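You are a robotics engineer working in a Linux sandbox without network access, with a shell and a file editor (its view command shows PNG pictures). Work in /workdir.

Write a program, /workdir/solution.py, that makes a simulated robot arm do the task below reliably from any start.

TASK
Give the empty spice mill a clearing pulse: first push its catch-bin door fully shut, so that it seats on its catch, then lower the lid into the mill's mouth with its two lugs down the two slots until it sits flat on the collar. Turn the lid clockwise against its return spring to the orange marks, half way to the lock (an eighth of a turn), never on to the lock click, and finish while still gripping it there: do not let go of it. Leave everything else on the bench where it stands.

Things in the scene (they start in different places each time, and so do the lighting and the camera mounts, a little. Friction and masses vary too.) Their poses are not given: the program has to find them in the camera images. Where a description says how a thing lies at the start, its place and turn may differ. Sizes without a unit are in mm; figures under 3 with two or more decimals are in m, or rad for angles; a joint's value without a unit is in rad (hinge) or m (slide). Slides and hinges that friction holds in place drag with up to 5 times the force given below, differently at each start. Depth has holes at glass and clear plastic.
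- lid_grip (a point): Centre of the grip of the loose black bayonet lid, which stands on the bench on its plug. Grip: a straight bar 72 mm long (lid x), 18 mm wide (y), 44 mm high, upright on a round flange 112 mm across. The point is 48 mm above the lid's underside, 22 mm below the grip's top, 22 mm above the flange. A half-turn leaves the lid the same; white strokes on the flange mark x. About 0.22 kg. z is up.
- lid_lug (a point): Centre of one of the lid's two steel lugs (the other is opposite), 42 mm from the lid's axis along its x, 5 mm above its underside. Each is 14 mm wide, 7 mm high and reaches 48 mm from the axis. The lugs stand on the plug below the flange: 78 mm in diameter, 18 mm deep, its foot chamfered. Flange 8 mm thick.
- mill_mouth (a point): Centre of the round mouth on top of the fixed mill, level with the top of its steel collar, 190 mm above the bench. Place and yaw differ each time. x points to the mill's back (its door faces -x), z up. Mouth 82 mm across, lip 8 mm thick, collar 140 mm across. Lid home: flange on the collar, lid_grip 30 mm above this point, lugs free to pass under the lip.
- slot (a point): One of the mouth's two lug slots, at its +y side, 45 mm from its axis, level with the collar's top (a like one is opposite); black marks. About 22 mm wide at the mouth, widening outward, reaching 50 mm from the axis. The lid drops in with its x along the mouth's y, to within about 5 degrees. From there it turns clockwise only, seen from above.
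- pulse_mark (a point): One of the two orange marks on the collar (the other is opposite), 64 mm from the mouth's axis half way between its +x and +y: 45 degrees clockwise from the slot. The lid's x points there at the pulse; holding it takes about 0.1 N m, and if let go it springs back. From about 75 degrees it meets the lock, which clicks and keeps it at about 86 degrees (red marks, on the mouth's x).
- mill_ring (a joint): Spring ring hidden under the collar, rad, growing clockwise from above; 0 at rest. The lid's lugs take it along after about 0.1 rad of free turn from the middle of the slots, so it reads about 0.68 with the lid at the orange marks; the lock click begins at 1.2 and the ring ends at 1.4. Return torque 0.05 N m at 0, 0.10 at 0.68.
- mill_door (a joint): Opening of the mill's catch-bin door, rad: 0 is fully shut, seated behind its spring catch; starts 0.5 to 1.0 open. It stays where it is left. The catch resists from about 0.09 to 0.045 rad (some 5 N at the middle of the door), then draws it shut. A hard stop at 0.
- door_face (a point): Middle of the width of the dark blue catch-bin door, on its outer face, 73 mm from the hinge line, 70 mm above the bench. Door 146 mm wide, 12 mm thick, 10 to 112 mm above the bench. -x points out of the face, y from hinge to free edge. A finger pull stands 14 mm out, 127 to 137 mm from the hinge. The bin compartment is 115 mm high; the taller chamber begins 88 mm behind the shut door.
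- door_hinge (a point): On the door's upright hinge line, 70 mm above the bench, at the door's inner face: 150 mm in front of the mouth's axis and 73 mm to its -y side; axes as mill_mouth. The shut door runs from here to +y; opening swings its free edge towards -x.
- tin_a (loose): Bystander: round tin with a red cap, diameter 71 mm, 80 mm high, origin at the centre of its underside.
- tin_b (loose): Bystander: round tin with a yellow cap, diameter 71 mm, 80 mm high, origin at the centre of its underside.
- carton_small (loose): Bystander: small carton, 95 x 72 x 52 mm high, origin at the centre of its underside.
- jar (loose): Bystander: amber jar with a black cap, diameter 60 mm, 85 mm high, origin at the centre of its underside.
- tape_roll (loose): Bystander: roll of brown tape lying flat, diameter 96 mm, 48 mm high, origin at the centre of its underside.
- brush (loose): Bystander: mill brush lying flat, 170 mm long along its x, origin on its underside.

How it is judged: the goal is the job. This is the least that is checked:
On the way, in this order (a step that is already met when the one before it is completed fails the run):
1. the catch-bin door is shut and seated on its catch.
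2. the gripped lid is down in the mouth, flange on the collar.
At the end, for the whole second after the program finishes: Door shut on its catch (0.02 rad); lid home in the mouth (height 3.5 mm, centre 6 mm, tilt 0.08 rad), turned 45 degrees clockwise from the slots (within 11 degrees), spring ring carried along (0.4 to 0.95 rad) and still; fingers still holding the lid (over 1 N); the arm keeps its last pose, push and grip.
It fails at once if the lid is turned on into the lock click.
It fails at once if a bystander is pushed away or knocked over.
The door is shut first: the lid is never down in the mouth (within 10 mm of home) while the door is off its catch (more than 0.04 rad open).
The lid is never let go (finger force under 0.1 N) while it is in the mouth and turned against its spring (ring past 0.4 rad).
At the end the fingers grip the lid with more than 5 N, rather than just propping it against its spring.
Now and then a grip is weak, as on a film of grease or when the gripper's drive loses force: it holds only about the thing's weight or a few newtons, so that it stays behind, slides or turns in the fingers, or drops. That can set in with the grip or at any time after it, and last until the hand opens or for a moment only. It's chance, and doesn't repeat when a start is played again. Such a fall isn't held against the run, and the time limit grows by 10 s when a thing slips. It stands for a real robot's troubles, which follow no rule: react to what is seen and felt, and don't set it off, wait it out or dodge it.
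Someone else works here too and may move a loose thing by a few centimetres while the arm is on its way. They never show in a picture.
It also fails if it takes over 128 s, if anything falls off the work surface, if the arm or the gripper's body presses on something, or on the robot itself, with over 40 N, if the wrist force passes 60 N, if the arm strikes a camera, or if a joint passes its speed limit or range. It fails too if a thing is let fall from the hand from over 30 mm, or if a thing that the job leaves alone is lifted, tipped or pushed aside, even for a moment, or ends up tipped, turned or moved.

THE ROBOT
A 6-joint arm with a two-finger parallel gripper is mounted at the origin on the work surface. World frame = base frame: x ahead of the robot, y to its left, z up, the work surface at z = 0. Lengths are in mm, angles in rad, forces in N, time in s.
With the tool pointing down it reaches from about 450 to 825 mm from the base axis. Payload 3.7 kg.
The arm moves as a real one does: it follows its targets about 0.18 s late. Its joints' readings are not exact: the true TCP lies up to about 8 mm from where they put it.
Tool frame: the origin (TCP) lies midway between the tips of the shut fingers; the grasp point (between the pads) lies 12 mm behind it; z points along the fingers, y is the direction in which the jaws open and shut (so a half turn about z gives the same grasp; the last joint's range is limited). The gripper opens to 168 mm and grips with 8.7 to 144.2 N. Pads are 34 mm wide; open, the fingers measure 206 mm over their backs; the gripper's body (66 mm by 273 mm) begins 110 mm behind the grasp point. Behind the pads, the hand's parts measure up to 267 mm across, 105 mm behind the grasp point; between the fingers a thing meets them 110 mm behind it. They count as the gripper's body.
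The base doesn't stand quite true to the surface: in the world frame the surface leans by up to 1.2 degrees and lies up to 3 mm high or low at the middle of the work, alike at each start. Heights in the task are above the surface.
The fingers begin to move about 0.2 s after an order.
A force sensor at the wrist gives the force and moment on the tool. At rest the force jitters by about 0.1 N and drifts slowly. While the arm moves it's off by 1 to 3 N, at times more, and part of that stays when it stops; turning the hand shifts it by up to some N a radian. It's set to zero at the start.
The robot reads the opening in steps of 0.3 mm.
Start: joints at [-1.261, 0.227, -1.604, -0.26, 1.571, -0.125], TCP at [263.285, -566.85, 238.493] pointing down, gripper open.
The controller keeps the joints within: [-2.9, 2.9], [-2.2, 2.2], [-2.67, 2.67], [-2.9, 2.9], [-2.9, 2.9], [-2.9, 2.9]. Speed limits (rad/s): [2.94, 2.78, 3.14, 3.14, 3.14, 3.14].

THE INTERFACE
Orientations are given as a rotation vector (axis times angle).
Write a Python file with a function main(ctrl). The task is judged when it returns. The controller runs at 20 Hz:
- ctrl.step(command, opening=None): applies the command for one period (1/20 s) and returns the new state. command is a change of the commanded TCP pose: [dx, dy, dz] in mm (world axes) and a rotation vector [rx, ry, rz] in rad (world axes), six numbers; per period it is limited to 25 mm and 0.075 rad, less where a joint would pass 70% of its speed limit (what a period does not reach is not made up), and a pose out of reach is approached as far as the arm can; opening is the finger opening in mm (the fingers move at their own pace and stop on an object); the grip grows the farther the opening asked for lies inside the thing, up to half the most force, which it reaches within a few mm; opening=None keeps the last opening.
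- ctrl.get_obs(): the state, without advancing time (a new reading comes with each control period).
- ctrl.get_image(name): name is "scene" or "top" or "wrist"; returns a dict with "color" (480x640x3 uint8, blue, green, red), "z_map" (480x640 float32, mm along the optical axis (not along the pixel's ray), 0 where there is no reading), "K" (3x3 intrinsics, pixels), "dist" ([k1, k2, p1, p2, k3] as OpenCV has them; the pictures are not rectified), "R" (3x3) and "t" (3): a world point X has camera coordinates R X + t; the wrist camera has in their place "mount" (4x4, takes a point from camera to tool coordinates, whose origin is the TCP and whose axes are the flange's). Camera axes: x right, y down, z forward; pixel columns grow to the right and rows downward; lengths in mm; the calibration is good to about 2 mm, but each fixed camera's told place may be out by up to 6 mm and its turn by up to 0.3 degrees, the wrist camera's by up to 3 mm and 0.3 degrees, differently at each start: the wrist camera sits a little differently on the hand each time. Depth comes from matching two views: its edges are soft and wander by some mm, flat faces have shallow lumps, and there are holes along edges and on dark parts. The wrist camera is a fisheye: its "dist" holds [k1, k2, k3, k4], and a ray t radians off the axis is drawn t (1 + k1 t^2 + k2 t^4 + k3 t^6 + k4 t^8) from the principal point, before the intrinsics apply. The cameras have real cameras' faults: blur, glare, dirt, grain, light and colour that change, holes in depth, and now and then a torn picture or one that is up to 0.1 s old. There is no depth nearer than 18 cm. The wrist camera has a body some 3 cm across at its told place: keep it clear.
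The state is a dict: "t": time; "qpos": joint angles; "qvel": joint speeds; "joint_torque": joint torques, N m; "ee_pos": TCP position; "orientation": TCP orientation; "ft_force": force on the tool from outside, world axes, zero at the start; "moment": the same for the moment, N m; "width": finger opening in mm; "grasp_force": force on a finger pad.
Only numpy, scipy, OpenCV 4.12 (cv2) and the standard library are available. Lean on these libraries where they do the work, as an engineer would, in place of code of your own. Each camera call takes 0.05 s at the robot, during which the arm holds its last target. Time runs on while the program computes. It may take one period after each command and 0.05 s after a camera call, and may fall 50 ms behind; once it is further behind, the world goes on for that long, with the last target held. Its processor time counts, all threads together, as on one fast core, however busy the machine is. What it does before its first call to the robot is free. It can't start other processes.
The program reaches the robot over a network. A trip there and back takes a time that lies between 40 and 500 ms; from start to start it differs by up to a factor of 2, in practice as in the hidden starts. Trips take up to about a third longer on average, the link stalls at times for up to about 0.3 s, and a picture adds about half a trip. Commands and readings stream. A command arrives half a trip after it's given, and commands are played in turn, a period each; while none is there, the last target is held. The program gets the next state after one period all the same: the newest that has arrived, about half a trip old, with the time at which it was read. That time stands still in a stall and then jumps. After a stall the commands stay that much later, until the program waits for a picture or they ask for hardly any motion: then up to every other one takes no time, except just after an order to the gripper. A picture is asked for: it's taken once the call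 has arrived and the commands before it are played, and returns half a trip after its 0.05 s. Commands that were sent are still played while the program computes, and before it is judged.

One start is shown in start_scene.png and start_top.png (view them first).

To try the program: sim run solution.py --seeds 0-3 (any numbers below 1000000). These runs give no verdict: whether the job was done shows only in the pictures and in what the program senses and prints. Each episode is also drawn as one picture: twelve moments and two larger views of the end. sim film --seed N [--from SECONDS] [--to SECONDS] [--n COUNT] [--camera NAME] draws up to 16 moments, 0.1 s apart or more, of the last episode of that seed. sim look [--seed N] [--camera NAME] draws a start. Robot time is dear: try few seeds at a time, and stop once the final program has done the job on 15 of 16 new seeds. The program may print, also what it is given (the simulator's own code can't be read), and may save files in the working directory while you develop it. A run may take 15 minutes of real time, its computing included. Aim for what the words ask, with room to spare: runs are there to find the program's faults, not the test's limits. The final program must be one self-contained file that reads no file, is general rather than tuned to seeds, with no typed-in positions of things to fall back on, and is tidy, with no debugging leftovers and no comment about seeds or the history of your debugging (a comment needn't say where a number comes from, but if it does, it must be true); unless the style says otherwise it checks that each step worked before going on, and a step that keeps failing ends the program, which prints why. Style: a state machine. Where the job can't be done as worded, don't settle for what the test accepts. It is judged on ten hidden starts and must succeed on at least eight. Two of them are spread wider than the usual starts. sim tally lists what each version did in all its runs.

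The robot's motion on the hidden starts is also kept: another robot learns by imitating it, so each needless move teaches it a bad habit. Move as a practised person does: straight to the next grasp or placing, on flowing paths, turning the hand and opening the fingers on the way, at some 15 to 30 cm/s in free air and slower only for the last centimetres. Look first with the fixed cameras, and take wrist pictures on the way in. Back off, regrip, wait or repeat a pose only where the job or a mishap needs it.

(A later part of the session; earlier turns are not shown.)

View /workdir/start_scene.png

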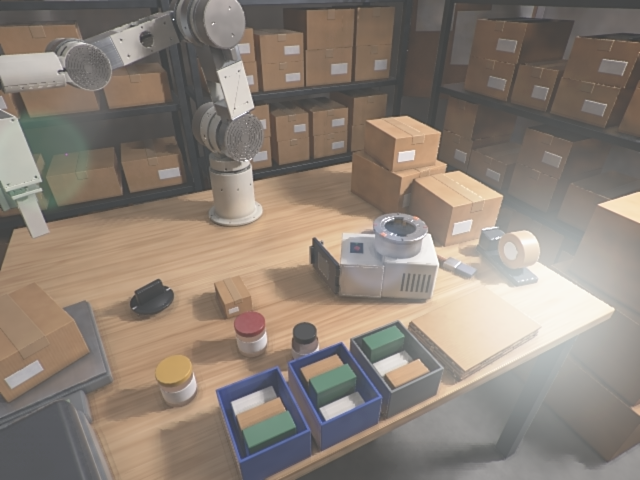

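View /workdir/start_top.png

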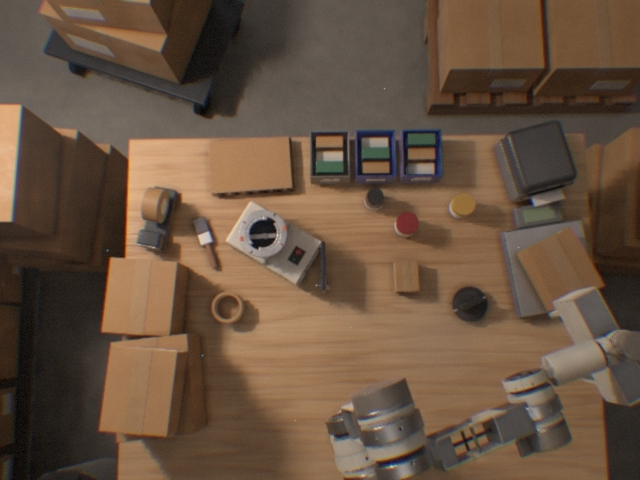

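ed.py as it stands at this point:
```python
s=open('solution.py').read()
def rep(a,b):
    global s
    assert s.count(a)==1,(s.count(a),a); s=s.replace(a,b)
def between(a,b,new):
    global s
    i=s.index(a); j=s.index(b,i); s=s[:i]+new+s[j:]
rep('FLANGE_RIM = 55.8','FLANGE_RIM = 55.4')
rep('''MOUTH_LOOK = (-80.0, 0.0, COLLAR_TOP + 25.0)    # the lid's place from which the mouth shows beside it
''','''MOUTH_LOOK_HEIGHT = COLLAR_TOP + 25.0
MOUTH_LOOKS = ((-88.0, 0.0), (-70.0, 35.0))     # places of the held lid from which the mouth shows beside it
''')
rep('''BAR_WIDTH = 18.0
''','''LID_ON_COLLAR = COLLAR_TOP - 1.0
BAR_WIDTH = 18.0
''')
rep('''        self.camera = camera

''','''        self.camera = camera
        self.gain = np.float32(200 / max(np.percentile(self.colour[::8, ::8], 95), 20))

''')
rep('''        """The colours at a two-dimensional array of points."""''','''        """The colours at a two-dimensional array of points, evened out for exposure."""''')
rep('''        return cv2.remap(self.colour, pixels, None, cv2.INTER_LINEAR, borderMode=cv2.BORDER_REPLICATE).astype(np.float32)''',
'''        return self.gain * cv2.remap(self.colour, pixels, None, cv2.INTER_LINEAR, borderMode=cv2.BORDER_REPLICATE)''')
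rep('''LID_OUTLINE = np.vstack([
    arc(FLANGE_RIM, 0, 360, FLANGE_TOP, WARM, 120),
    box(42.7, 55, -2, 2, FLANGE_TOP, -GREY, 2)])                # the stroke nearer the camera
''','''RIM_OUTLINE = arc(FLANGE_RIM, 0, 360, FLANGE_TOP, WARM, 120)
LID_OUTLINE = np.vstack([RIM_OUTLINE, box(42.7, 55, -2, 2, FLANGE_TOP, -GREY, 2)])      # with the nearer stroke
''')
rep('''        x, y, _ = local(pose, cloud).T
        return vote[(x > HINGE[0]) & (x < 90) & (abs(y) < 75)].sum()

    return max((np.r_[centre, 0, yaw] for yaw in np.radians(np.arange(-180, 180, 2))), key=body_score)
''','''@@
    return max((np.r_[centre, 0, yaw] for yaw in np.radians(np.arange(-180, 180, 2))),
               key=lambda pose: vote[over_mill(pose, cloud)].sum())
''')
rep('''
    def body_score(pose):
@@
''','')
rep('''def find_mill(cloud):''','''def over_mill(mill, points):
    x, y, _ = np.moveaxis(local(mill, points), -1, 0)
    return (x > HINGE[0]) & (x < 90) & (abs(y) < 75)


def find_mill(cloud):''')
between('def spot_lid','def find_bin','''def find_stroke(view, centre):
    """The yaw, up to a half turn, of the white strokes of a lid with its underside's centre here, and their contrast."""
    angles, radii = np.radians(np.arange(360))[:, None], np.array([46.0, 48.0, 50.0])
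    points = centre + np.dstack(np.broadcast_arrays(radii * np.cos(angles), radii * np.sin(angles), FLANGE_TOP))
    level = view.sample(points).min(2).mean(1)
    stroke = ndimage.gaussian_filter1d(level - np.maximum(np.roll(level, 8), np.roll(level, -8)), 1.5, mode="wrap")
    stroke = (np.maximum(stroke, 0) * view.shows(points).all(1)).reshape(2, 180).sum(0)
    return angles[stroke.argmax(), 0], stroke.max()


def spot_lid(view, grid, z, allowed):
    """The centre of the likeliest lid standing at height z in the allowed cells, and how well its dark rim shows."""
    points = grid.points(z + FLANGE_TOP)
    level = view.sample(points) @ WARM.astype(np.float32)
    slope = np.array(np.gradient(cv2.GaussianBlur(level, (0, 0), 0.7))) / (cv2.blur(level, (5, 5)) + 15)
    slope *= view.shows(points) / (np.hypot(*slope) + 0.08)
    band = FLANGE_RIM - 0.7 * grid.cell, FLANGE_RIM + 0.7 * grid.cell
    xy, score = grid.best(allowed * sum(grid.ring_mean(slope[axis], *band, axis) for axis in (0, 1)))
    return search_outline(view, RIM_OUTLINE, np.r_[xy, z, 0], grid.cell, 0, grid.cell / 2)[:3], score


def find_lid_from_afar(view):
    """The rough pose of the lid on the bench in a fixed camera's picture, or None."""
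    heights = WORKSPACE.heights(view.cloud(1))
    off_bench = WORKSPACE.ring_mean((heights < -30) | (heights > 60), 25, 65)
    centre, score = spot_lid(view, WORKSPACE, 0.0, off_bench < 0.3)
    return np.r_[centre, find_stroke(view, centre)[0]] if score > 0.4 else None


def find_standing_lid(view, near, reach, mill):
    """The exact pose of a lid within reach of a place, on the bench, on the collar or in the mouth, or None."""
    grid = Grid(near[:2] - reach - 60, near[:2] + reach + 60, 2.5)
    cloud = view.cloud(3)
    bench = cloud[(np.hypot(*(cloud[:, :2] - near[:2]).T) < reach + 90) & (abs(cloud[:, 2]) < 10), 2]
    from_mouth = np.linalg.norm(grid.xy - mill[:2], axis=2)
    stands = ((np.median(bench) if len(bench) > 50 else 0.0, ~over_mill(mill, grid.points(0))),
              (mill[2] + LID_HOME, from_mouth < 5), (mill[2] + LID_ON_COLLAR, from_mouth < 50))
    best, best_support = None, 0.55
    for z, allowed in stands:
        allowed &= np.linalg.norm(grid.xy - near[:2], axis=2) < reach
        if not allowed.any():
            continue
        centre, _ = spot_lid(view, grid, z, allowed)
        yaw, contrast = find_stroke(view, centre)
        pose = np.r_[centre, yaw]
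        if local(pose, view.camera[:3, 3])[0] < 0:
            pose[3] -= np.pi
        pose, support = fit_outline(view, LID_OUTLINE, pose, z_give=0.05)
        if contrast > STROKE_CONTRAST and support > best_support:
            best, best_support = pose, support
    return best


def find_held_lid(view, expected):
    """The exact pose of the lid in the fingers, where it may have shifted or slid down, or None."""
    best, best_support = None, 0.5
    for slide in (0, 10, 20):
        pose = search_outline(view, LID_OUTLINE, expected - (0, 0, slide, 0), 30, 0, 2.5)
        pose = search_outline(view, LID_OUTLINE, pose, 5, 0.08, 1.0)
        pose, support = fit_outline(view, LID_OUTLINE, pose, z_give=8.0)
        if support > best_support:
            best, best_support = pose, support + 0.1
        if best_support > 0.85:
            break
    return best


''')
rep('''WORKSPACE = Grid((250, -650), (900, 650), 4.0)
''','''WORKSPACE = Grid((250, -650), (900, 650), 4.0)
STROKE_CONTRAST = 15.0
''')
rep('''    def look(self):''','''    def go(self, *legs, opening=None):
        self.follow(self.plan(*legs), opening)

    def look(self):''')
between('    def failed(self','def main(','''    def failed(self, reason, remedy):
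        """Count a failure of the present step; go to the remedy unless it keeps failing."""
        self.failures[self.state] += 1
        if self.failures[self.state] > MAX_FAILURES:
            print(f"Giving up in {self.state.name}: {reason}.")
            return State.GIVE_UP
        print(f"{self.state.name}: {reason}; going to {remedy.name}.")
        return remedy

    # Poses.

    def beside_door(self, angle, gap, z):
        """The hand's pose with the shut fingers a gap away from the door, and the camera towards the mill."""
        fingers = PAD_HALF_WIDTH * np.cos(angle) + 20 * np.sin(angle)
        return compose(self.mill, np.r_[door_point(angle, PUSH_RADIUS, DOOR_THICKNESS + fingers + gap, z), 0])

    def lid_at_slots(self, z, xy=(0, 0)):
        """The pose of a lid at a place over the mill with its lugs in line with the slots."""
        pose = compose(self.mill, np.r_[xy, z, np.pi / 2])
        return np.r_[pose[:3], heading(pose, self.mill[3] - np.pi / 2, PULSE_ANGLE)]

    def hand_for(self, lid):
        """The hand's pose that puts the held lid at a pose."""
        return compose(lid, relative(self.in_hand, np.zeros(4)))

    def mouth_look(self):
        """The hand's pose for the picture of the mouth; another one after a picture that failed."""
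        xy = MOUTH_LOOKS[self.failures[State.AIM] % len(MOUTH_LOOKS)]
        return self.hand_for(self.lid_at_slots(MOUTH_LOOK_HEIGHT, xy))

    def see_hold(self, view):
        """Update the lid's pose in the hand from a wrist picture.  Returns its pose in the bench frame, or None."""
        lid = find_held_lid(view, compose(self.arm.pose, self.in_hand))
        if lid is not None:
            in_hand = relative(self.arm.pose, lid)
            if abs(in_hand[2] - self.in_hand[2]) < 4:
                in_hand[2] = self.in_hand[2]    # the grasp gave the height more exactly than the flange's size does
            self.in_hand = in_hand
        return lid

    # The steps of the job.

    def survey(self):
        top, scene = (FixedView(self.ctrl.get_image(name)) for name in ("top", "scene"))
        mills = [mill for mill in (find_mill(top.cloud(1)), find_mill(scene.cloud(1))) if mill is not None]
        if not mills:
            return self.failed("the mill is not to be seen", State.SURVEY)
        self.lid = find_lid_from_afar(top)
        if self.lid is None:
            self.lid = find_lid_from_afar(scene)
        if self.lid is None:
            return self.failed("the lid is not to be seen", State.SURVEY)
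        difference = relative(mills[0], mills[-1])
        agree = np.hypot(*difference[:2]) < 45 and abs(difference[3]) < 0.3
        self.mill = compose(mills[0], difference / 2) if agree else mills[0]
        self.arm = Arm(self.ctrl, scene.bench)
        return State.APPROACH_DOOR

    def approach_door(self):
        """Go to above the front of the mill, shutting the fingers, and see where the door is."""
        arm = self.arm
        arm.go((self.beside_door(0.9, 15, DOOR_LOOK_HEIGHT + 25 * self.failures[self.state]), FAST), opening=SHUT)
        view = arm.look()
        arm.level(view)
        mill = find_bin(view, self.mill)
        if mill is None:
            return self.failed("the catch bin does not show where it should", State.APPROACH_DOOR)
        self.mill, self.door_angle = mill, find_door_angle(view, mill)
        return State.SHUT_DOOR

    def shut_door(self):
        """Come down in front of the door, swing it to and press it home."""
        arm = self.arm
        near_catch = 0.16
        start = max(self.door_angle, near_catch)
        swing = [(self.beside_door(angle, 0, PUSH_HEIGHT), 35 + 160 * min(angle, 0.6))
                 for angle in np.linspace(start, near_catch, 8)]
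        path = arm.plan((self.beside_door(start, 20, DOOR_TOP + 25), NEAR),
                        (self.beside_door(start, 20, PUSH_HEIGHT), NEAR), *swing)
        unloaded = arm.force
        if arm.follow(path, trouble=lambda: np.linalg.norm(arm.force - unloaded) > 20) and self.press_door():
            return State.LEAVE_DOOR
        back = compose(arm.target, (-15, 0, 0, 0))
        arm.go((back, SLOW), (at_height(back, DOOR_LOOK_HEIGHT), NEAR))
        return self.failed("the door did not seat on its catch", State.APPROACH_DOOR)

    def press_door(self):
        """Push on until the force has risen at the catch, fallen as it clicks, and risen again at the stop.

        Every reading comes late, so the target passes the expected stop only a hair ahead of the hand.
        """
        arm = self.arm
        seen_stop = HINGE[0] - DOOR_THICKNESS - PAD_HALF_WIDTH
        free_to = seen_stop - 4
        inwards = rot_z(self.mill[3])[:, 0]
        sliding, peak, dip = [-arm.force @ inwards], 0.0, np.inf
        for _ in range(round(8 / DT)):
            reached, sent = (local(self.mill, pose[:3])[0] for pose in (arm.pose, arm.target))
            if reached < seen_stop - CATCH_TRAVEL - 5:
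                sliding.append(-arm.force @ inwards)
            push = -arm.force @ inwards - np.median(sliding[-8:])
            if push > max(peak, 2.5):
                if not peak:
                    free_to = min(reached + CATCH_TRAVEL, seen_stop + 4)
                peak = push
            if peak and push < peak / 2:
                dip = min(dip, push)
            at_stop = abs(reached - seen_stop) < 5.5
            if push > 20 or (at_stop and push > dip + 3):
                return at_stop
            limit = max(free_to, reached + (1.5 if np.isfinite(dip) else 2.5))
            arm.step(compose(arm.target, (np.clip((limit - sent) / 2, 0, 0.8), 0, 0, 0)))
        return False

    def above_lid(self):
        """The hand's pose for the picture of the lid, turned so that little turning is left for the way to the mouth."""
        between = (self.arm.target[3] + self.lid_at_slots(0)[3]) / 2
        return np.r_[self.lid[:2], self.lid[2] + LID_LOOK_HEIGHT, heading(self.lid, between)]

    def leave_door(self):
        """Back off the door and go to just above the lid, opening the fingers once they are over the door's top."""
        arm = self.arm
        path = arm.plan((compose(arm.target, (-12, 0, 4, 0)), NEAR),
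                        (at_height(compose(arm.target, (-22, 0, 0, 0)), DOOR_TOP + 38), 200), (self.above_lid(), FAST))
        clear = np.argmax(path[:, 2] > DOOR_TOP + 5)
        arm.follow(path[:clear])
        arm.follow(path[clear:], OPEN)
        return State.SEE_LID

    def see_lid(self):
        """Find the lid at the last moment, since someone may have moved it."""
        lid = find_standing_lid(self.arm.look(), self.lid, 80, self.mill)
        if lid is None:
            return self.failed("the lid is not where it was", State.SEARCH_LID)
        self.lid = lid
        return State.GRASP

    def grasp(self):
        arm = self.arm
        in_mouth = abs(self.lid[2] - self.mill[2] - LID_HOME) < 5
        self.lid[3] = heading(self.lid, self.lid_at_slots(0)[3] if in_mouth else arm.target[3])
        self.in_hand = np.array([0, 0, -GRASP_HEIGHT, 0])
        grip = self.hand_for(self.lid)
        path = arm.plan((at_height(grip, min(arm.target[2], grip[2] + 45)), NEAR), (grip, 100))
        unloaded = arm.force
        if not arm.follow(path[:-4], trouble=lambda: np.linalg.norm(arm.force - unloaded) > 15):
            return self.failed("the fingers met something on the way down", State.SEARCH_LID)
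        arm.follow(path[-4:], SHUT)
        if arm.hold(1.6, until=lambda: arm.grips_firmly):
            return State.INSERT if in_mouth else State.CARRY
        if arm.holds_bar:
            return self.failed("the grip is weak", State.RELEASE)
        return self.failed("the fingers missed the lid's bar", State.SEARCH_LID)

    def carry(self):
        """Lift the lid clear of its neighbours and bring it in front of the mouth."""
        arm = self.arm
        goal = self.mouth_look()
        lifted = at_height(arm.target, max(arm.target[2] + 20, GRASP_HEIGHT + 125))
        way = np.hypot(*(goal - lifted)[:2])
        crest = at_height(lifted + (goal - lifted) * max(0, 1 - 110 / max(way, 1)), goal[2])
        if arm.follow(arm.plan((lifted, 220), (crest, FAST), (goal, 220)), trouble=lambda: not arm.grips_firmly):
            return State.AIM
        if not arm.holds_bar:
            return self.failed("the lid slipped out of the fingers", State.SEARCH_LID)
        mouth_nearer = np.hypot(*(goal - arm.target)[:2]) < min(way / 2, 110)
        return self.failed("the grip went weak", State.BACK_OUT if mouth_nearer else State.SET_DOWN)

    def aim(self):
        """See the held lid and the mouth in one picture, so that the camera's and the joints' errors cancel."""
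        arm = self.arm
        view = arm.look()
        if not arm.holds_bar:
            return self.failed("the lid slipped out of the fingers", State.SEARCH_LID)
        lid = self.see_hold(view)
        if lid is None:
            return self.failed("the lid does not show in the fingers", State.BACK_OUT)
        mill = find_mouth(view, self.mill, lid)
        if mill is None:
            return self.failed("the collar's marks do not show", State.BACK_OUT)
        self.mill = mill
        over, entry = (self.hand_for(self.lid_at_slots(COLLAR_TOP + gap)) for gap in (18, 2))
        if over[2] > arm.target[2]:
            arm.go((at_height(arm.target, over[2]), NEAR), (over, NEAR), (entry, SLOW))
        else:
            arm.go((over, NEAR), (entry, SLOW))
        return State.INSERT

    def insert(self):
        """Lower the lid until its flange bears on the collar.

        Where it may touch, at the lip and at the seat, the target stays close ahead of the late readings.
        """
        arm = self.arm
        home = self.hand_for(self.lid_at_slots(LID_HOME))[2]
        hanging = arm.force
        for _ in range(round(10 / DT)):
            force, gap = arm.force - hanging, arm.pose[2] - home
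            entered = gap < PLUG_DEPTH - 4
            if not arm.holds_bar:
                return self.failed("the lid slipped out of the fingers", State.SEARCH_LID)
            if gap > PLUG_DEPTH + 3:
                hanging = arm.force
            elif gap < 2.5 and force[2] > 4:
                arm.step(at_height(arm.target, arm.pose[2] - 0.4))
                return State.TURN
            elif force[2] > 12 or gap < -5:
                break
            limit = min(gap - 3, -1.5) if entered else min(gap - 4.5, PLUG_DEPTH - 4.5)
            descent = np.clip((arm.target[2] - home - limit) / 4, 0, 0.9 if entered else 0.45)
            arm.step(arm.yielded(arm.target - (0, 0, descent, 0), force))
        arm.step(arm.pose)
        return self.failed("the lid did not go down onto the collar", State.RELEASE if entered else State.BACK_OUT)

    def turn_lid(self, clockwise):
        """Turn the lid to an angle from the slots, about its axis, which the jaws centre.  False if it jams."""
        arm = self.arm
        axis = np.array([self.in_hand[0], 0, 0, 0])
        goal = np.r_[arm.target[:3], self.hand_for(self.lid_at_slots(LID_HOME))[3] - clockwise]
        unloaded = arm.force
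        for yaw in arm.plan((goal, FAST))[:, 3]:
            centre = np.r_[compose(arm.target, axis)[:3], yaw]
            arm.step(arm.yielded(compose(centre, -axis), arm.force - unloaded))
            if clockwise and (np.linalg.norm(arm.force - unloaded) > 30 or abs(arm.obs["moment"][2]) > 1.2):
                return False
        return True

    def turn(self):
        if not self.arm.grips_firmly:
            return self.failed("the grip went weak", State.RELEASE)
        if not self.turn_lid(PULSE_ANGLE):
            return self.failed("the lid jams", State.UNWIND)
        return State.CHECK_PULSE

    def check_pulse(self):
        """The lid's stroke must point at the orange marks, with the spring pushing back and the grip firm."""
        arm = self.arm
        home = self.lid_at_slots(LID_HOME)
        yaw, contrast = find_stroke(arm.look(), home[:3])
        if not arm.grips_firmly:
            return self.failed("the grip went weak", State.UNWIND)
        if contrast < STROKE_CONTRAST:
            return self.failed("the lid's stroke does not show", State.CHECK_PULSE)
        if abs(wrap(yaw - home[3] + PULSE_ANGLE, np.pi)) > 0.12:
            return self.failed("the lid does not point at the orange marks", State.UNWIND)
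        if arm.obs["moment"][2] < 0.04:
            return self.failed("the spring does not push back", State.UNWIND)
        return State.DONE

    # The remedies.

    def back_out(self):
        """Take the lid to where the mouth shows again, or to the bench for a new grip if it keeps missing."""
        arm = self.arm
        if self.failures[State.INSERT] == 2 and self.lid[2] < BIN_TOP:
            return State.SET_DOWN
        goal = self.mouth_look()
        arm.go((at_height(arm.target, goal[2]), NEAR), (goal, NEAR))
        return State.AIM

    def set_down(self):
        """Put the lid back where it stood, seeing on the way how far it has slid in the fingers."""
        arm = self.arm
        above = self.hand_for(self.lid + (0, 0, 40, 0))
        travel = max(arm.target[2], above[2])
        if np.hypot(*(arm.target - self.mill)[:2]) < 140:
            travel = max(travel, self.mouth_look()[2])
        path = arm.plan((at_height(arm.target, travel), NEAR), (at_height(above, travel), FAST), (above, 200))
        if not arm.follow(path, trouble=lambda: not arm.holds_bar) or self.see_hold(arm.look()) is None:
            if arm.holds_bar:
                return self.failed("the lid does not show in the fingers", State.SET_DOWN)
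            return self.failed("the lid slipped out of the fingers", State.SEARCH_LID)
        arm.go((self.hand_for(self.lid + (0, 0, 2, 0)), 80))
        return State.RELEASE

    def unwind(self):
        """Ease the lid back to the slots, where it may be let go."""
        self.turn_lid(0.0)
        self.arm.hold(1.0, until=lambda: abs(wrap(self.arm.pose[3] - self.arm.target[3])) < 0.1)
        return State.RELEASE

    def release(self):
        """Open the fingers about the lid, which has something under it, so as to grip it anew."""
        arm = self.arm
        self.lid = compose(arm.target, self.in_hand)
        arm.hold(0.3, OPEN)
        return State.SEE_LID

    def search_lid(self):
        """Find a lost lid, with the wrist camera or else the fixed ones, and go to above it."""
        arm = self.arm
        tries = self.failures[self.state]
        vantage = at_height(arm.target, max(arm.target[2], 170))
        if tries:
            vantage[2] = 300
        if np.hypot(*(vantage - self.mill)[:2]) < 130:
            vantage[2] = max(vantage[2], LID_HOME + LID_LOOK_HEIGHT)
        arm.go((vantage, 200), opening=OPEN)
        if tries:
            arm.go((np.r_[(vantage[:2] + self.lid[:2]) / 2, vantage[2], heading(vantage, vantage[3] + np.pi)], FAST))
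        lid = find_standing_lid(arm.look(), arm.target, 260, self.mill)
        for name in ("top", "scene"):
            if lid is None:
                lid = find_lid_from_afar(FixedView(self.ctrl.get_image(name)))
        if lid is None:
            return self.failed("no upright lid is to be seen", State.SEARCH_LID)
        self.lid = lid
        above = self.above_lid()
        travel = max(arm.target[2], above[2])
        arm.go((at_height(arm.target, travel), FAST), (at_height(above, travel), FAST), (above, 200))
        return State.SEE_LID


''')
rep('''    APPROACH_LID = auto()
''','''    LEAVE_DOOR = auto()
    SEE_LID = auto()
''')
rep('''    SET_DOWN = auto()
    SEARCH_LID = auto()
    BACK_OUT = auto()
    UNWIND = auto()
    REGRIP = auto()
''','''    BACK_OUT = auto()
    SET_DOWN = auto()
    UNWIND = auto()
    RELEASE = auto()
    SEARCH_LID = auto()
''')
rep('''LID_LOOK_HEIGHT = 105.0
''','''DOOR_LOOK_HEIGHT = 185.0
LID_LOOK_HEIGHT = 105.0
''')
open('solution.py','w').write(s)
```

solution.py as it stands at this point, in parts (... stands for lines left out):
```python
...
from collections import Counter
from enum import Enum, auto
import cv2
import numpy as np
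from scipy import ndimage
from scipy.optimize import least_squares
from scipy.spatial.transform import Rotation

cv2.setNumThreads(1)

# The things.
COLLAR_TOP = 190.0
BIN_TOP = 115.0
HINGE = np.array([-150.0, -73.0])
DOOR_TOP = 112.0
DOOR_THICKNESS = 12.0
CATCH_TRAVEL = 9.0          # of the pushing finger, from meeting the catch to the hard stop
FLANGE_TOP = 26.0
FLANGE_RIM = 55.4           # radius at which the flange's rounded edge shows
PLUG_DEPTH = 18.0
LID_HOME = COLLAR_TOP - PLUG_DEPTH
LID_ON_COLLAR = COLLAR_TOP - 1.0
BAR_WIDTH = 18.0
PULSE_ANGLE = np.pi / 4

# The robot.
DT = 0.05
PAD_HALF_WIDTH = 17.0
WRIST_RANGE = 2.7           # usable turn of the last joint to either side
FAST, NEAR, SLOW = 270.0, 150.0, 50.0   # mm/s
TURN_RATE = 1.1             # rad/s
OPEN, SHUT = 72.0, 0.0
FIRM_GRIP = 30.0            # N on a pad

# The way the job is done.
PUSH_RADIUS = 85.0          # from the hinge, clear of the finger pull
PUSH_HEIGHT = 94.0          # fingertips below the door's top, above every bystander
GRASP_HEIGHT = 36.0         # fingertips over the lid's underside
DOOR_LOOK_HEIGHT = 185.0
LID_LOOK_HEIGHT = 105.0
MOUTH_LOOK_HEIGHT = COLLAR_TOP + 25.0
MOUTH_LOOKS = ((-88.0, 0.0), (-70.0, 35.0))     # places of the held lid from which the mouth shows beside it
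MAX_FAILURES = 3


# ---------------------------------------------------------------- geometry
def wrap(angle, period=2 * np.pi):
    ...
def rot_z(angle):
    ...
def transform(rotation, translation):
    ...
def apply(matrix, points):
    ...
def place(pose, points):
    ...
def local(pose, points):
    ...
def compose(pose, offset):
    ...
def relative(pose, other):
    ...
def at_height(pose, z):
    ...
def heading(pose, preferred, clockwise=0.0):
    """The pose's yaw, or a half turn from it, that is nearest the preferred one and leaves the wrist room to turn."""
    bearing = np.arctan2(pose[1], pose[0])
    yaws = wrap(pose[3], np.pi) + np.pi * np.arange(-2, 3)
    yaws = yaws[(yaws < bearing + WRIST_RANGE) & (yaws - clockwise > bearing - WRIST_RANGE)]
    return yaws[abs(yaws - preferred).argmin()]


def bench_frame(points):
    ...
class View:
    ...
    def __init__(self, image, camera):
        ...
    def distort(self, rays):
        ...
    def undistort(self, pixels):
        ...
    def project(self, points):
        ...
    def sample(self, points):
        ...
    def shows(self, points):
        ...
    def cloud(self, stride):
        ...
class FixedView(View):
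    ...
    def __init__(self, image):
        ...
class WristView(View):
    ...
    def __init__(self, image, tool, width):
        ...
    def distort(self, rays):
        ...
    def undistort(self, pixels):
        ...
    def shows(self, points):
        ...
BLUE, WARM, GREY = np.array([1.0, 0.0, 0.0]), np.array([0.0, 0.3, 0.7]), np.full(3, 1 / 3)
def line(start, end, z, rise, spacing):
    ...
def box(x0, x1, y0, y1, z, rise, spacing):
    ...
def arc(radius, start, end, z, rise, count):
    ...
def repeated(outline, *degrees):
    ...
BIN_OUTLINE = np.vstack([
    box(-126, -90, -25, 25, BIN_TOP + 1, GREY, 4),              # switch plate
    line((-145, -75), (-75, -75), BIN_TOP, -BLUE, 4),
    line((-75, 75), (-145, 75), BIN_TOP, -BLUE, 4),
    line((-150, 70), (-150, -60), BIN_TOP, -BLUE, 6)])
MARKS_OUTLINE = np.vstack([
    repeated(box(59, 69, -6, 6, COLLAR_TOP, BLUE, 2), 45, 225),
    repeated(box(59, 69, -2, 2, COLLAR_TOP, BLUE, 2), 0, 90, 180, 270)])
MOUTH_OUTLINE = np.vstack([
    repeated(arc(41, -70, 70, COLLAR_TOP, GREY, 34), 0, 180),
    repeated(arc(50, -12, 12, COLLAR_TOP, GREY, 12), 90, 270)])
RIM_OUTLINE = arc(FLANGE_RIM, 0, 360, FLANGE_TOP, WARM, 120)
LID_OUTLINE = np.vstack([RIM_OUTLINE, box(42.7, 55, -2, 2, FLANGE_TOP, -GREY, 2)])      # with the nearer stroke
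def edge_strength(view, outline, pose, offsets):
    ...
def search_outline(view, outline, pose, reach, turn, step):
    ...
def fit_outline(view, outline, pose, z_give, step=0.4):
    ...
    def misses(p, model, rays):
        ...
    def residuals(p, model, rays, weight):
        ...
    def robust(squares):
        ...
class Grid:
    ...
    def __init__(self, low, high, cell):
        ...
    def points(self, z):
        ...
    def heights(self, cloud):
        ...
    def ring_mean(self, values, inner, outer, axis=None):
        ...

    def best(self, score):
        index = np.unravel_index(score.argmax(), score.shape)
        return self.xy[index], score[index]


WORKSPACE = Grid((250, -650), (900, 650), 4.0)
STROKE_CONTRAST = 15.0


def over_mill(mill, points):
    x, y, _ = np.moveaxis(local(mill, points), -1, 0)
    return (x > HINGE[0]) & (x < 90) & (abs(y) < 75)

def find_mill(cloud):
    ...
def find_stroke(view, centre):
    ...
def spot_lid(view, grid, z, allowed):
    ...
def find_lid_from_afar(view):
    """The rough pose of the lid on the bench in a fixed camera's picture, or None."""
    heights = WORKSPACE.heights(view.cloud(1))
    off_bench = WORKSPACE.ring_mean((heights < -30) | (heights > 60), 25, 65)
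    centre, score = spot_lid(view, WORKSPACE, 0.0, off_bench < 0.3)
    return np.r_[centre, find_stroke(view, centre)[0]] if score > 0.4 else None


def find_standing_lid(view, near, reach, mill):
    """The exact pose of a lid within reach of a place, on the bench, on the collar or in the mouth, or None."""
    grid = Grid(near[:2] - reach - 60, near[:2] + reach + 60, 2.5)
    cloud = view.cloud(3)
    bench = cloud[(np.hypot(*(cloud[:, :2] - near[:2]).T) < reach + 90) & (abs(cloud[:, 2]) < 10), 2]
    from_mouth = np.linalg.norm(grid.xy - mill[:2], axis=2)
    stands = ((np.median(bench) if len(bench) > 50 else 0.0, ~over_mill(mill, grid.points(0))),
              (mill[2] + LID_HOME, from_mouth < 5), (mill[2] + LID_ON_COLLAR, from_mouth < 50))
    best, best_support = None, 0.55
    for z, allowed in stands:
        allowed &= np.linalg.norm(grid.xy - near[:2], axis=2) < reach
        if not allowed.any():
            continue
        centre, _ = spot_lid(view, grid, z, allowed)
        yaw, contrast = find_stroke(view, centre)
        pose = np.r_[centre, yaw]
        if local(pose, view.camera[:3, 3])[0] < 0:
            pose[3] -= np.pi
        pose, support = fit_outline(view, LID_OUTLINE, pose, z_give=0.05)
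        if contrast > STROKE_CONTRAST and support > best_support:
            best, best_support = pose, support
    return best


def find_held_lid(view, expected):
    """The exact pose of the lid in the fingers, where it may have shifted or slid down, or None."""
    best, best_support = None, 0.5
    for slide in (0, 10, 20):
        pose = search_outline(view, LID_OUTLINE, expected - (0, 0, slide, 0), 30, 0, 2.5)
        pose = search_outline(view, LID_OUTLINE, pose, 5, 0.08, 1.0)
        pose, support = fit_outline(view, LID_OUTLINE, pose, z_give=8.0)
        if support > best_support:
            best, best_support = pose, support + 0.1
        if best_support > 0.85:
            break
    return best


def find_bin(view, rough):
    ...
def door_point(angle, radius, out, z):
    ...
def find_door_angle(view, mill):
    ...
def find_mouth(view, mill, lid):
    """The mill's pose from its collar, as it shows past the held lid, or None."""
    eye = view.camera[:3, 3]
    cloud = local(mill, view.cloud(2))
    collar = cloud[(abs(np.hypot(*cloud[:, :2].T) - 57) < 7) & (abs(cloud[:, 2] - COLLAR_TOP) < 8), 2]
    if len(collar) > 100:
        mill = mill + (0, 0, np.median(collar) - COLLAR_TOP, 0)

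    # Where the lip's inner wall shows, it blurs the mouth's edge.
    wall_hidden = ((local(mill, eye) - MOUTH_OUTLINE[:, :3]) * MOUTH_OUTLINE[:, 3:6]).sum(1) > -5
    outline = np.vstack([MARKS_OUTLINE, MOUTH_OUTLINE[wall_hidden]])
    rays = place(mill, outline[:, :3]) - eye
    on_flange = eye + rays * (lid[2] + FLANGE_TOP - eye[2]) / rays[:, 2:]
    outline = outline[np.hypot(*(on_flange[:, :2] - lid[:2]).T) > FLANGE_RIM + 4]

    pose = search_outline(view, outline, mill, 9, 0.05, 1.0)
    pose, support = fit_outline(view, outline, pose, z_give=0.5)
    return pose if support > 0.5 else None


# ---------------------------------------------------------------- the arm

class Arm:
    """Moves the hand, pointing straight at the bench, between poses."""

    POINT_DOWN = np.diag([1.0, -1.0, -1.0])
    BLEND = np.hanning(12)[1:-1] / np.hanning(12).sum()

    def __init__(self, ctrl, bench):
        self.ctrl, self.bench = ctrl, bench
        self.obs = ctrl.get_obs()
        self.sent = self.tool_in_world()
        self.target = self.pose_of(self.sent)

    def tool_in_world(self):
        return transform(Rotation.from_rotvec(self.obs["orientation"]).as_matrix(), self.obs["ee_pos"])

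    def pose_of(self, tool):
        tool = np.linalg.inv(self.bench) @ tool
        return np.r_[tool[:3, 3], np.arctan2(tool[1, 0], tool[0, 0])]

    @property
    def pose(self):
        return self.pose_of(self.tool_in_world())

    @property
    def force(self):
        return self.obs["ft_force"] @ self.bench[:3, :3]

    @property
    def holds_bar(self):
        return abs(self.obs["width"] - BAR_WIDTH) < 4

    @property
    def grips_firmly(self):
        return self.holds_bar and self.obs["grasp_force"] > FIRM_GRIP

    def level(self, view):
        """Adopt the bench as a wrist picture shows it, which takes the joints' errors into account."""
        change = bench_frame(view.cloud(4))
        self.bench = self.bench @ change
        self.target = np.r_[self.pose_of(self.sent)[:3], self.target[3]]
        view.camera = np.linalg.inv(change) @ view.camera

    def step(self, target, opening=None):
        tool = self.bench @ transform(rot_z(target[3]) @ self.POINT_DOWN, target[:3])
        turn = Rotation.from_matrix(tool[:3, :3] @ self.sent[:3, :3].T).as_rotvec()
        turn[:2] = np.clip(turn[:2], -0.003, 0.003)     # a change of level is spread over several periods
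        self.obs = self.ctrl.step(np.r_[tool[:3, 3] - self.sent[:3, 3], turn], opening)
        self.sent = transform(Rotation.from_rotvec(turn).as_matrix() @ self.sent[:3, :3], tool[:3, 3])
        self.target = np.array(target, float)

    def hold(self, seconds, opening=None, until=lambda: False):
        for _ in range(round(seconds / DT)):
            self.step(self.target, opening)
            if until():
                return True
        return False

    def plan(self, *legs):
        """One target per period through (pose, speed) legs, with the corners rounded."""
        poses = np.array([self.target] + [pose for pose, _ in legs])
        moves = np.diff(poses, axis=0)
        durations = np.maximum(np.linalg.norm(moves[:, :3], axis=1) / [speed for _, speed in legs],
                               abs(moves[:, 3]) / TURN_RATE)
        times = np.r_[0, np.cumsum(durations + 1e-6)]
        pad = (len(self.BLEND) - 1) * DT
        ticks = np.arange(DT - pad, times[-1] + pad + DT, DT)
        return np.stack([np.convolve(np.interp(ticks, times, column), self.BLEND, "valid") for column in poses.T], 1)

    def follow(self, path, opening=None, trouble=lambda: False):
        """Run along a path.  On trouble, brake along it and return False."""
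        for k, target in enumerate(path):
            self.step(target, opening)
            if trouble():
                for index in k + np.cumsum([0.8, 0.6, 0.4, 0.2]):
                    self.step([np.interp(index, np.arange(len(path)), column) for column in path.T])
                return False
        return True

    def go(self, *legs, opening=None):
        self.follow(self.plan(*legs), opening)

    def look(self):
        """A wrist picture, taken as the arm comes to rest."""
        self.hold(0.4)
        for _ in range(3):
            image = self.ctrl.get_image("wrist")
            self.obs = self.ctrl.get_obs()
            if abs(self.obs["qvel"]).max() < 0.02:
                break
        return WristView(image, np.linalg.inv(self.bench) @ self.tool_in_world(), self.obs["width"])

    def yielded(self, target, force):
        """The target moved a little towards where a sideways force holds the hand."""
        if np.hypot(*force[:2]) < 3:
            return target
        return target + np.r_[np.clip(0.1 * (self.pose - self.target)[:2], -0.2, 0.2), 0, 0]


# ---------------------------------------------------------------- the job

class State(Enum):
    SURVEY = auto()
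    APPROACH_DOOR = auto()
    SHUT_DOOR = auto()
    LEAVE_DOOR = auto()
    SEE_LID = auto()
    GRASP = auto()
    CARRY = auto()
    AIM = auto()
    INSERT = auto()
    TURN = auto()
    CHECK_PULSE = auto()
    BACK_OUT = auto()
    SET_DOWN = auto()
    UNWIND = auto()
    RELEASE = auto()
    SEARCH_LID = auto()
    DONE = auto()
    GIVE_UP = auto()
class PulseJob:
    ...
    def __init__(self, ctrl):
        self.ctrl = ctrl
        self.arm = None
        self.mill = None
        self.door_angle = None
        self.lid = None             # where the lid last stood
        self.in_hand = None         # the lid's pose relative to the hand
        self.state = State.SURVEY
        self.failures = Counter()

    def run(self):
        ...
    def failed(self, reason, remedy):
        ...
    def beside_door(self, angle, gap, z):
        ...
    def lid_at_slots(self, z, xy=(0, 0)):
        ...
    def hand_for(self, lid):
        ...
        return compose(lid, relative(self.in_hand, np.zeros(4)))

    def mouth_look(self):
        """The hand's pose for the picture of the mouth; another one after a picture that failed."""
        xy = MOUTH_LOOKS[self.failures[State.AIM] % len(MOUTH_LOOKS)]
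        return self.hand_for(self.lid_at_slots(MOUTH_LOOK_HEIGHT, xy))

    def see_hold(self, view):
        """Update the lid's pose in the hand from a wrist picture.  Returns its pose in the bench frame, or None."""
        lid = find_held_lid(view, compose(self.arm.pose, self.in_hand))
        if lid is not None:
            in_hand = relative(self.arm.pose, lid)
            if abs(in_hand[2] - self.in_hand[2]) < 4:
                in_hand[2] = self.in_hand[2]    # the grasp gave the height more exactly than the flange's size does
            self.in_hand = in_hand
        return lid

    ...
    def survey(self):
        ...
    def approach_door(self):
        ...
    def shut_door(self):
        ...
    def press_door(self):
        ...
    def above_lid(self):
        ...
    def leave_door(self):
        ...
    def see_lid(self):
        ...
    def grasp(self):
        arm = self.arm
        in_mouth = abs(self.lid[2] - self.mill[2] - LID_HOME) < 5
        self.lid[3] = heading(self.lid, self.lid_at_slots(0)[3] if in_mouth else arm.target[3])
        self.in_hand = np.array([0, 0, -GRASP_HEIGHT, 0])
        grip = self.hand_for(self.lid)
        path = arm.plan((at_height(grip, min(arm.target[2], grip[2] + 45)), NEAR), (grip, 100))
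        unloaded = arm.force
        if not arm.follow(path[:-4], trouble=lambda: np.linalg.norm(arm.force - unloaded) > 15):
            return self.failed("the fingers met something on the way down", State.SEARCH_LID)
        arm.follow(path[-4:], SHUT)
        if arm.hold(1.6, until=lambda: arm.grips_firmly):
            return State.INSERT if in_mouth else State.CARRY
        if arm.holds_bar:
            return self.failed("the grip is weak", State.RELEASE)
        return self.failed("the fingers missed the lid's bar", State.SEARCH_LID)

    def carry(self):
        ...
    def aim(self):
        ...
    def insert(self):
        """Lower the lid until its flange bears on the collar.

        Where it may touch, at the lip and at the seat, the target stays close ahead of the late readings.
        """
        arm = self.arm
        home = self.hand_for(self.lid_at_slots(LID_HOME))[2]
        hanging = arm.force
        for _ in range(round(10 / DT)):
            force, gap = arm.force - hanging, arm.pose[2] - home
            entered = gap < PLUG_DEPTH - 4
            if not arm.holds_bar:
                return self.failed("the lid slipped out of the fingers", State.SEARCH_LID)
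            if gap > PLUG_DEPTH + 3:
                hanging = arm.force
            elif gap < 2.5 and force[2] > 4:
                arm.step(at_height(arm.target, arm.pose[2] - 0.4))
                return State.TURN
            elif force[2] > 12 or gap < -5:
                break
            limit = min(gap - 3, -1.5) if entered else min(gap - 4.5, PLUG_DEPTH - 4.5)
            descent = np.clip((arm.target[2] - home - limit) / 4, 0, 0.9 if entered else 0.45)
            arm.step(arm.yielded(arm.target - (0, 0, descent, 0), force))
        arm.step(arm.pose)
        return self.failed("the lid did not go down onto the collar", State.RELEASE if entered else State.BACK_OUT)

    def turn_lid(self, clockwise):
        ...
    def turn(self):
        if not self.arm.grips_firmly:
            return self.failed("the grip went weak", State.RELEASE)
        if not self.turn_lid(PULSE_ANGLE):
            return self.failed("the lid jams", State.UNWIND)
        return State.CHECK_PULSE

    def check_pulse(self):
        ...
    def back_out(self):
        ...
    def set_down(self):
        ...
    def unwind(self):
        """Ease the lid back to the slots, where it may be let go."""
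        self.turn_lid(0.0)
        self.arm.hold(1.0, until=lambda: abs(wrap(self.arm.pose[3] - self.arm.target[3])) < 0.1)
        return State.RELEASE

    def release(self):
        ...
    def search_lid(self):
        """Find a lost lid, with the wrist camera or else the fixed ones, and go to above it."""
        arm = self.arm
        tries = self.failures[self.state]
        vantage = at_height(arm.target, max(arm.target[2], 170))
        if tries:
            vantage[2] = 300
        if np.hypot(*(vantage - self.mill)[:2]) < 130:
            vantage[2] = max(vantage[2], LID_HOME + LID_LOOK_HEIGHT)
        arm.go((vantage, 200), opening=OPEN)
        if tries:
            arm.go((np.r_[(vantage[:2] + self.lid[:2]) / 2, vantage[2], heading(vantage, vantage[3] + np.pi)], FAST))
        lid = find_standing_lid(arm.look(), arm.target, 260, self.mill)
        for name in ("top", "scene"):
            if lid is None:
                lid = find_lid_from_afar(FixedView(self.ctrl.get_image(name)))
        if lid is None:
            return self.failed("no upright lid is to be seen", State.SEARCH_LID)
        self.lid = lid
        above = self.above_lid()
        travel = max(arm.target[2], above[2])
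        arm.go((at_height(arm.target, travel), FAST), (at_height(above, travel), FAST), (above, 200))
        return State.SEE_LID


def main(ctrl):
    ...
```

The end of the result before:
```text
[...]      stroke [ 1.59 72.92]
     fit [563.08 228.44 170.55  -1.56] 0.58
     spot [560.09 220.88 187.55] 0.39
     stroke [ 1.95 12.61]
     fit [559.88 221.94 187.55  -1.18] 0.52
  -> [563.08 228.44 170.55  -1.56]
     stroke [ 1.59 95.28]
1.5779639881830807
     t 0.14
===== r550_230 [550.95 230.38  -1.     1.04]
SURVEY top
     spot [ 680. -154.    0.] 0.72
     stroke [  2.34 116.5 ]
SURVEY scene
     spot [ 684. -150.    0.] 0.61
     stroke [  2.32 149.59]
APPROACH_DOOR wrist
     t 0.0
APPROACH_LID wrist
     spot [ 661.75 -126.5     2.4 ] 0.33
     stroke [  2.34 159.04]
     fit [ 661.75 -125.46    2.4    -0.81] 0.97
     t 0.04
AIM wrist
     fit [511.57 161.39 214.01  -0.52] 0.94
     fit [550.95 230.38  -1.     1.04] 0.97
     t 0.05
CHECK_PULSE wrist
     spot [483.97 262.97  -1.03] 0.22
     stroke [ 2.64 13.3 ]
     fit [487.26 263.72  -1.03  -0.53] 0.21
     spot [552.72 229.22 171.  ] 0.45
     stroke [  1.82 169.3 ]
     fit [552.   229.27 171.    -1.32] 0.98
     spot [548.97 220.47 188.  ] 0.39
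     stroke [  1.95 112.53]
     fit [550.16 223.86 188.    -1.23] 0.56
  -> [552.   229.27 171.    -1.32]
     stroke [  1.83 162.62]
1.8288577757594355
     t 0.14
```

```bash
cd /workdir; cat > edlib.py <<'E'
s=open('solution.py').read()
def rep(a,b):
    global s
    assert s.count(a)==1,(s.count(a),a); s=s.replace(a,b)
def between(a,b,new):
    global s
    i=s.index(a); j=s.index(b,i); s=s[:i]+new+s[j:]
def save(): open('solution.py','w').write(s)
E
cat > ed.py <<'E'
from edlib import *
rep('''LID_ON_COLLAR = COLLAR_TOP - 1.0
''','')
rep('''GRASP_HEIGHT = 36.0         # fingertips over the lid's underside
''','''GRASP_HEIGHT = 36.0         # fingertips over the lid's underside
LID_ON_MILL = LID_HOME + 10     # a lid taken to be this high can be gripped both in the mouth and on the collar
''')
rep('STROKE_CONTRAST = 15.0','STROKE_CONTRAST = 25.0')
between('def find_standing_lid','def find_held_lid','''def find_standing_lid(view, near, reach, mill):
    """The pose of a lid standing within reach of a place, on the bench or at the mill's mouth, or None."""
    grid = Grid(near[:2] - reach - 60, near[:2] + reach + 60, 2.5)
    within_reach = np.linalg.norm(grid.xy - near[:2], axis=2) < reach
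    cloud = view.cloud(3)
    bench = cloud[(np.hypot(*(cloud[:, :2] - near[:2]).T) < reach + 90) & (abs(cloud[:, 2]) < 10), 2]
    stands = ((np.median(bench) if len(bench) > 50 else 0.0, ~over_mill(mill, grid.points(0))),
              (mill[2] + LID_ON_MILL, np.linalg.norm(grid.xy - mill[:2], axis=2) < 45))
    for z, allowed in stands:
        if not (allowed & within_reach).any():
            continue
        centre, _ = spot_lid(view, grid, z, allowed & within_reach)
        yaw, contrast = find_stroke(view, centre)
        pose = np.r_[centre, yaw]
        if local(pose, view.camera[:3, 3])[0] < 0:
            pose[3] -= np.pi
        pose, support = fit_outline(view, LID_OUTLINE, pose, z_give=0.05)
        if contrast < STROKE_CONTRAST or support < 0.5:
            continue
        if np.hypot(*(pose - mill)[:2]) < 12:      # in the mouth, where the collar's mirror image blurs the rim
            centre = np.r_[mill[:2], z]
            pose = np.r_[centre, find_stroke(view, centre)[0]]
        return pose
    return None


''')
rep('''    RELEASE = auto()
''','''    REGRIP = auto()
    RELEASE = auto()
''')
rep('''        self.state = State.SURVEY
''','''        self.regripped = False
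        self.state = State.SURVEY
''')
rep('''    def see_hold(''','''    def grasp_pose(self):
        """The hand's pose on the standing lid.  Near the mill it is askew, to keep the gripper's body off the collar."""
        yaw = heading(self.lid, self.arm.target[3])
        for askew in (0.0, 0.35, -0.35, 0.7, -0.7):
            hand = np.r_[self.lid[:2], self.lid[2] + GRASP_HEIGHT, yaw + askew]
            outside = np.maximum(abs(local(hand, self.mill[:3])[:2]) - BODY_HALF_SIZE, 0)
            if self.lid[2] > BIN_TOP or np.hypot(*outside) > COLLAR_RADIUS + 8:
                return hand
        return None

    def see_hold(''')
rep('''BIN_TOP = 115.0
''','''COLLAR_RADIUS = 70.0
BIN_TOP = 115.0
''')
rep('''WRIST_RANGE''' + ''' = 2.7''','''BODY_HALF_SIZE = (33.0, 137.0)
WRIST_RANGE = 2.7''')
between('''        in_mouth = abs(''','''        path = arm.plan((at_height(grip''','''        grip = self.grasp_pose()
        if grip is None:
            return self.failed("the lid stands too close to the mill for the hand", State.SEE_LID)
        self.lid[3] = grip[3]
        self.in_hand = np.array([0, 0, -GRASP_HEIGHT, 0])
''')
rep('State.INSERT if in_mouth else State.CARRY','State.CARRY')
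rep('State.RELEASE if entered else','State.REGRIP if entered else')
rep('''            return self.failed("the grip went weak", State.RELEASE)''','''            return self.failed("the grip went weak", State.REGRIP)''')
between('''        self.arm.hold(1.0, until''','''        lid = find_standing_lid(arm.look(), arm.target, 260''','''        if not self.arm.hold(1.5, until=lambda: abs(wrap(self.arm.pose[3] - self.arm.target[3])) < 0.1):
            return self.failed("the lid does not turn back", State.UNWIND)
        return State.REGRIP

    def regrip(self):
        """Let the lid settle in the mouth and grip it anew; if that was tried before, take it out for a fresh look."""
        arm = self.arm
        arm.hold(0.4, BAR_WIDTH + 12)
        arm.go((at_height(arm.target, min(arm.target[2], self.mill[2] + LID_ON_MILL + GRASP_HEIGHT)), SLOW))
        arm.hold(1.0, until=lambda: not arm.holds_bar)
        if not arm.hold(1.6, SHUT, until=lambda: arm.grips_firmly):
            return self.failed("the new grip does not hold", State.REGRIP if arm.holds_bar else State.SEARCH_LID)
        self.in_hand[2] = self.mill[2] + LID_HOME - arm.target[2]
        tried_before, self.regripped = self.regripped, True
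        return State.BACK_OUT if tried_before else State.INSERT

    def release(self):
        """Open the fingers about the lid where it stands, so as to grip it anew."""
        self.arm.hold(0.3, OPEN)
        return State.SEE_LID

    def search_lid(self):
        """Find a lost lid, with the wrist camera or else the fixed ones, and go to above it."""
        arm = self.arm
        near_mill = np.hypot(*(arm.target - self.mill)[:2]) < 150
        height = 290 if near_mill or self.failures[self.state] else 170
        legs = [(at_height(arm.target, max(arm.target[2], height)), 200)]
        if self.failures[self.state]:
            legs.append((np.r_[self.lid[:2], height, arm.target[3]], FAST))
        arm.go(*legs, opening=OPEN)
''')
save()
E
python3 ed.py; cat solution.py devtail.py > dev.py; sim run dev.py --seeds 4-11 | grep -v drawn
```

```text
seed 4: ran (34.62 s, 0.35 s of it while the program computed)
  peaks (forces smoothed over 0.04 s; joint_speed as a share of its limit): {'wrist_N': 28.52, 'joint_speed': 0.34}
  printed:
    CARRY: the grip went weak; going to SET_DOWN.
    DONE | SURVEY 1.3, APPROACH_DOOR 5.1, SHUT_DOOR 9.1, LEAVE_DOOR 11.4, SEE_LID 12.3, GRASP 14.2, CARRY 16.0, SET_DOWN 20.1, RELEASE 20.3, SEE_LID 21.3, GRASP 22.6, CARRY 25.4, AIM 27.8, INSERT 30.3, TURN 31.5, CHECK_PULSE 32.4
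    mill [611.37 251.2   -2.26   0.79] door 0.8200000000000001 lid [ 559.26 -269.53    1.97   -0.31] in_hand [ -0.    -0.37 -36.     0.01] support [1.0, 0.9, 0.98, 0.95, 0.89, 0.92]
    end force [-3.93 -2.53  6.26] moment [-0.68  1.53  0.25] grip 72.12419986724854
    data/r611_251.pkl
seed 5: stopped at 7.14 s: the force at the wrist passed 60 N (7.14 s, 0.4 s of it while the program computed)
  peaks (forces smoothed over 0.04 s; joint_speed as a share of its limit): {'wrist_N': 80.15, 'joint_speed': 0.2}
  printed:
    SHUT_DOOR | SURVEY 1.5, APPROACH_DOOR 5.5
    mill [603.27 278.9   -1.47   0.9 ] door 0.02 lid [ 508.   -268.      0.      0.61] in_hand None support [0.93]
seed 6: ran (26.58 s, 0.47 s of it while the program computed)
  peaks (forces smoothed over 0.04 s; joint_speed as a share of its limit): {'wrist_N': 16.93, 'joint_speed': 0.49}
  printed:
    DONE | SURVEY 1.3, APPROACH_DOOR 5.1, SHUT_DOOR 9.3, LEAVE_DOOR 11.4, SEE_LID 12.2, GRASP 14.2, CARRY 17.2, AIM 19.5, INSERT 22.2, TURN 23.3, CHECK_PULSE 24.3
    mill [582.3  237.43  -1.49   0.93] door 1.01 lid [ 475.54 -247.99    2.27    1.44] in_hand [  0.54  -0.81 -36.    -0.  ] support [1.0, 0.98, 0.78, 0.89]
    end force [-3.   -0.65  5.76] moment [-0.09  0.64  0.18] grip 72.06697583198547
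    data/r582_237.pkl
seed 7: ran (25.44 s, 0.34 s of it while the program computed)
  peaks (forces smoothed over 0.04 s; joint_speed as a share of its limit): {'wrist_N': 18.89, 'joint_speed': 0.34}
  printed:
    DONE | SURVEY 1.2, APPROACH_DOOR 5.0, SHUT_DOOR 8.9, LEAVE_DOOR 11.3, SEE_LID 12.1, GRASP 13.9, CARRY 16.3, AIM 18.7, INSERT 21.1, TURN 22.4, CHECK_PULSE 23.2
    mill [588.46 282.78  -0.39   0.87] door 0.66 lid [ 611.4  -105.64    1.42   -0.85] in_hand [  0.04   0.29 -36.     0.01] support [1.0, 0.97, 0.91, 0.94]
    end force [ 0.89 -2.01  7.56] moment [-0.88  0.16  0.21] grip 72.10877895355225
    data/r588_282.pkl
seed 8: ran (27.82 s, 0.27 s of it while the program computed)
  peaks (forces smoothed over 0.04 s; joint_speed as a share of its limit): {'wrist_N': 14.49, 'joint_speed': 0.33}; upsets: ['lid was moved 16 mm at 12.0 s']
  printed:
    DONE | SURVEY 1.5, APPROACH_DOOR 5.4, SHUT_DOOR 9.8, LEAVE_DOOR 12.0, SEE_LID 13.2, GRASP 15.2, CARRY 17.9, AIM 20.4, INSERT 23.1, TURN 24.3, CHECK_PULSE 25.5
    mill [568.64 290.24  -3.06   1.14] door 0.9500000000000001 lid [ 549.17 -210.56    0.07    0.17] in_hand [  0.27   0.54 -36.     0.  ] support [0.97, 0.96, 0.91, 0.87]
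    end force [-1.63 -2.7   6.55] moment [-1.17  1.06  0.21] grip 72.07855582237244
    data/r568_290.pkl
seed 9: stopped at 6.23 s: the force at the wrist passed 60 N (6.23 s, 0.19 s of it while the program computed)
  peaks (forces smoothed over 0.04 s; joint_speed as a share of its limit): {'wrist_N': 69.81, 'joint_speed': 0.19}
  printed:
    SHUT_DOOR | SURVEY 1.0, APPROACH_DOOR 4.6
    mill [609.49 234.6   -1.43   1.12] door 0.03 lid [ 456.   -112.      0.      0.79] in_hand None support [0.81]
seed 10: ran (26.37 s, 0.3 s of it while the program computed)
  peaks (forces smoothed over 0.04 s; joint_speed as a share of its limit): {'wrist_N': 18.72, 'joint_speed': 0.44}
  printed:
    DONE | SURVEY 1.3, APPROACH_DOOR 5.2, SHUT_DOOR 9.5, LEAVE_DOOR 11.4, SEE_LID 12.4, GRASP 14.4, CARRY 16.9, AIM 19.3, INSERT 21.9, TURN 23.1, CHECK_PULSE 24.1
    mill [612.29 230.33  -0.74   0.83] door 0.77 lid [ 616.11 -176.93    3.68    0.62] in_hand [  0.14   1.95 -36.    -0.  ] support [0.99, 0.95, 0.87, 0.96]
    end force [ 2.   -1.27  5.07] moment [-0.77 -0.58  0.12] grip 72.09980249404907
    data/r612_230.pkl
seed 11: ran (25.8 s, 0.2 s of it while the program computed)
  peaks (forces smoothed over 0.04 s; joint_speed as a share of its limit): {'wrist_N': 26.48, 'joint_speed': 0.43}
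  printed:
    DONE | SURVEY 1.1, APPROACH_DOOR 4.8, SHUT_DOOR 8.7, LEAVE_DOOR 10.9, SEE_LID 11.8, GRASP 13.7, CARRY 16.6, AIM 18.9, INSERT 21.4, TURN 22.5, CHECK_PULSE 23.5
    mill [552.78 250.38  -2.15   0.76] door 0.59 lid [ 364.83 -252.46    0.95    0.53] in_hand [ -0.02  -1.83 -36.     0.01] support [1.0, 0.98, 0.94, 0.99]
    end force [ 2.91 -1.26  3.24] moment [-0.28 -0.75  0.11] grip 72.09781408309937
    data/r552_250.pkl
8 run
```

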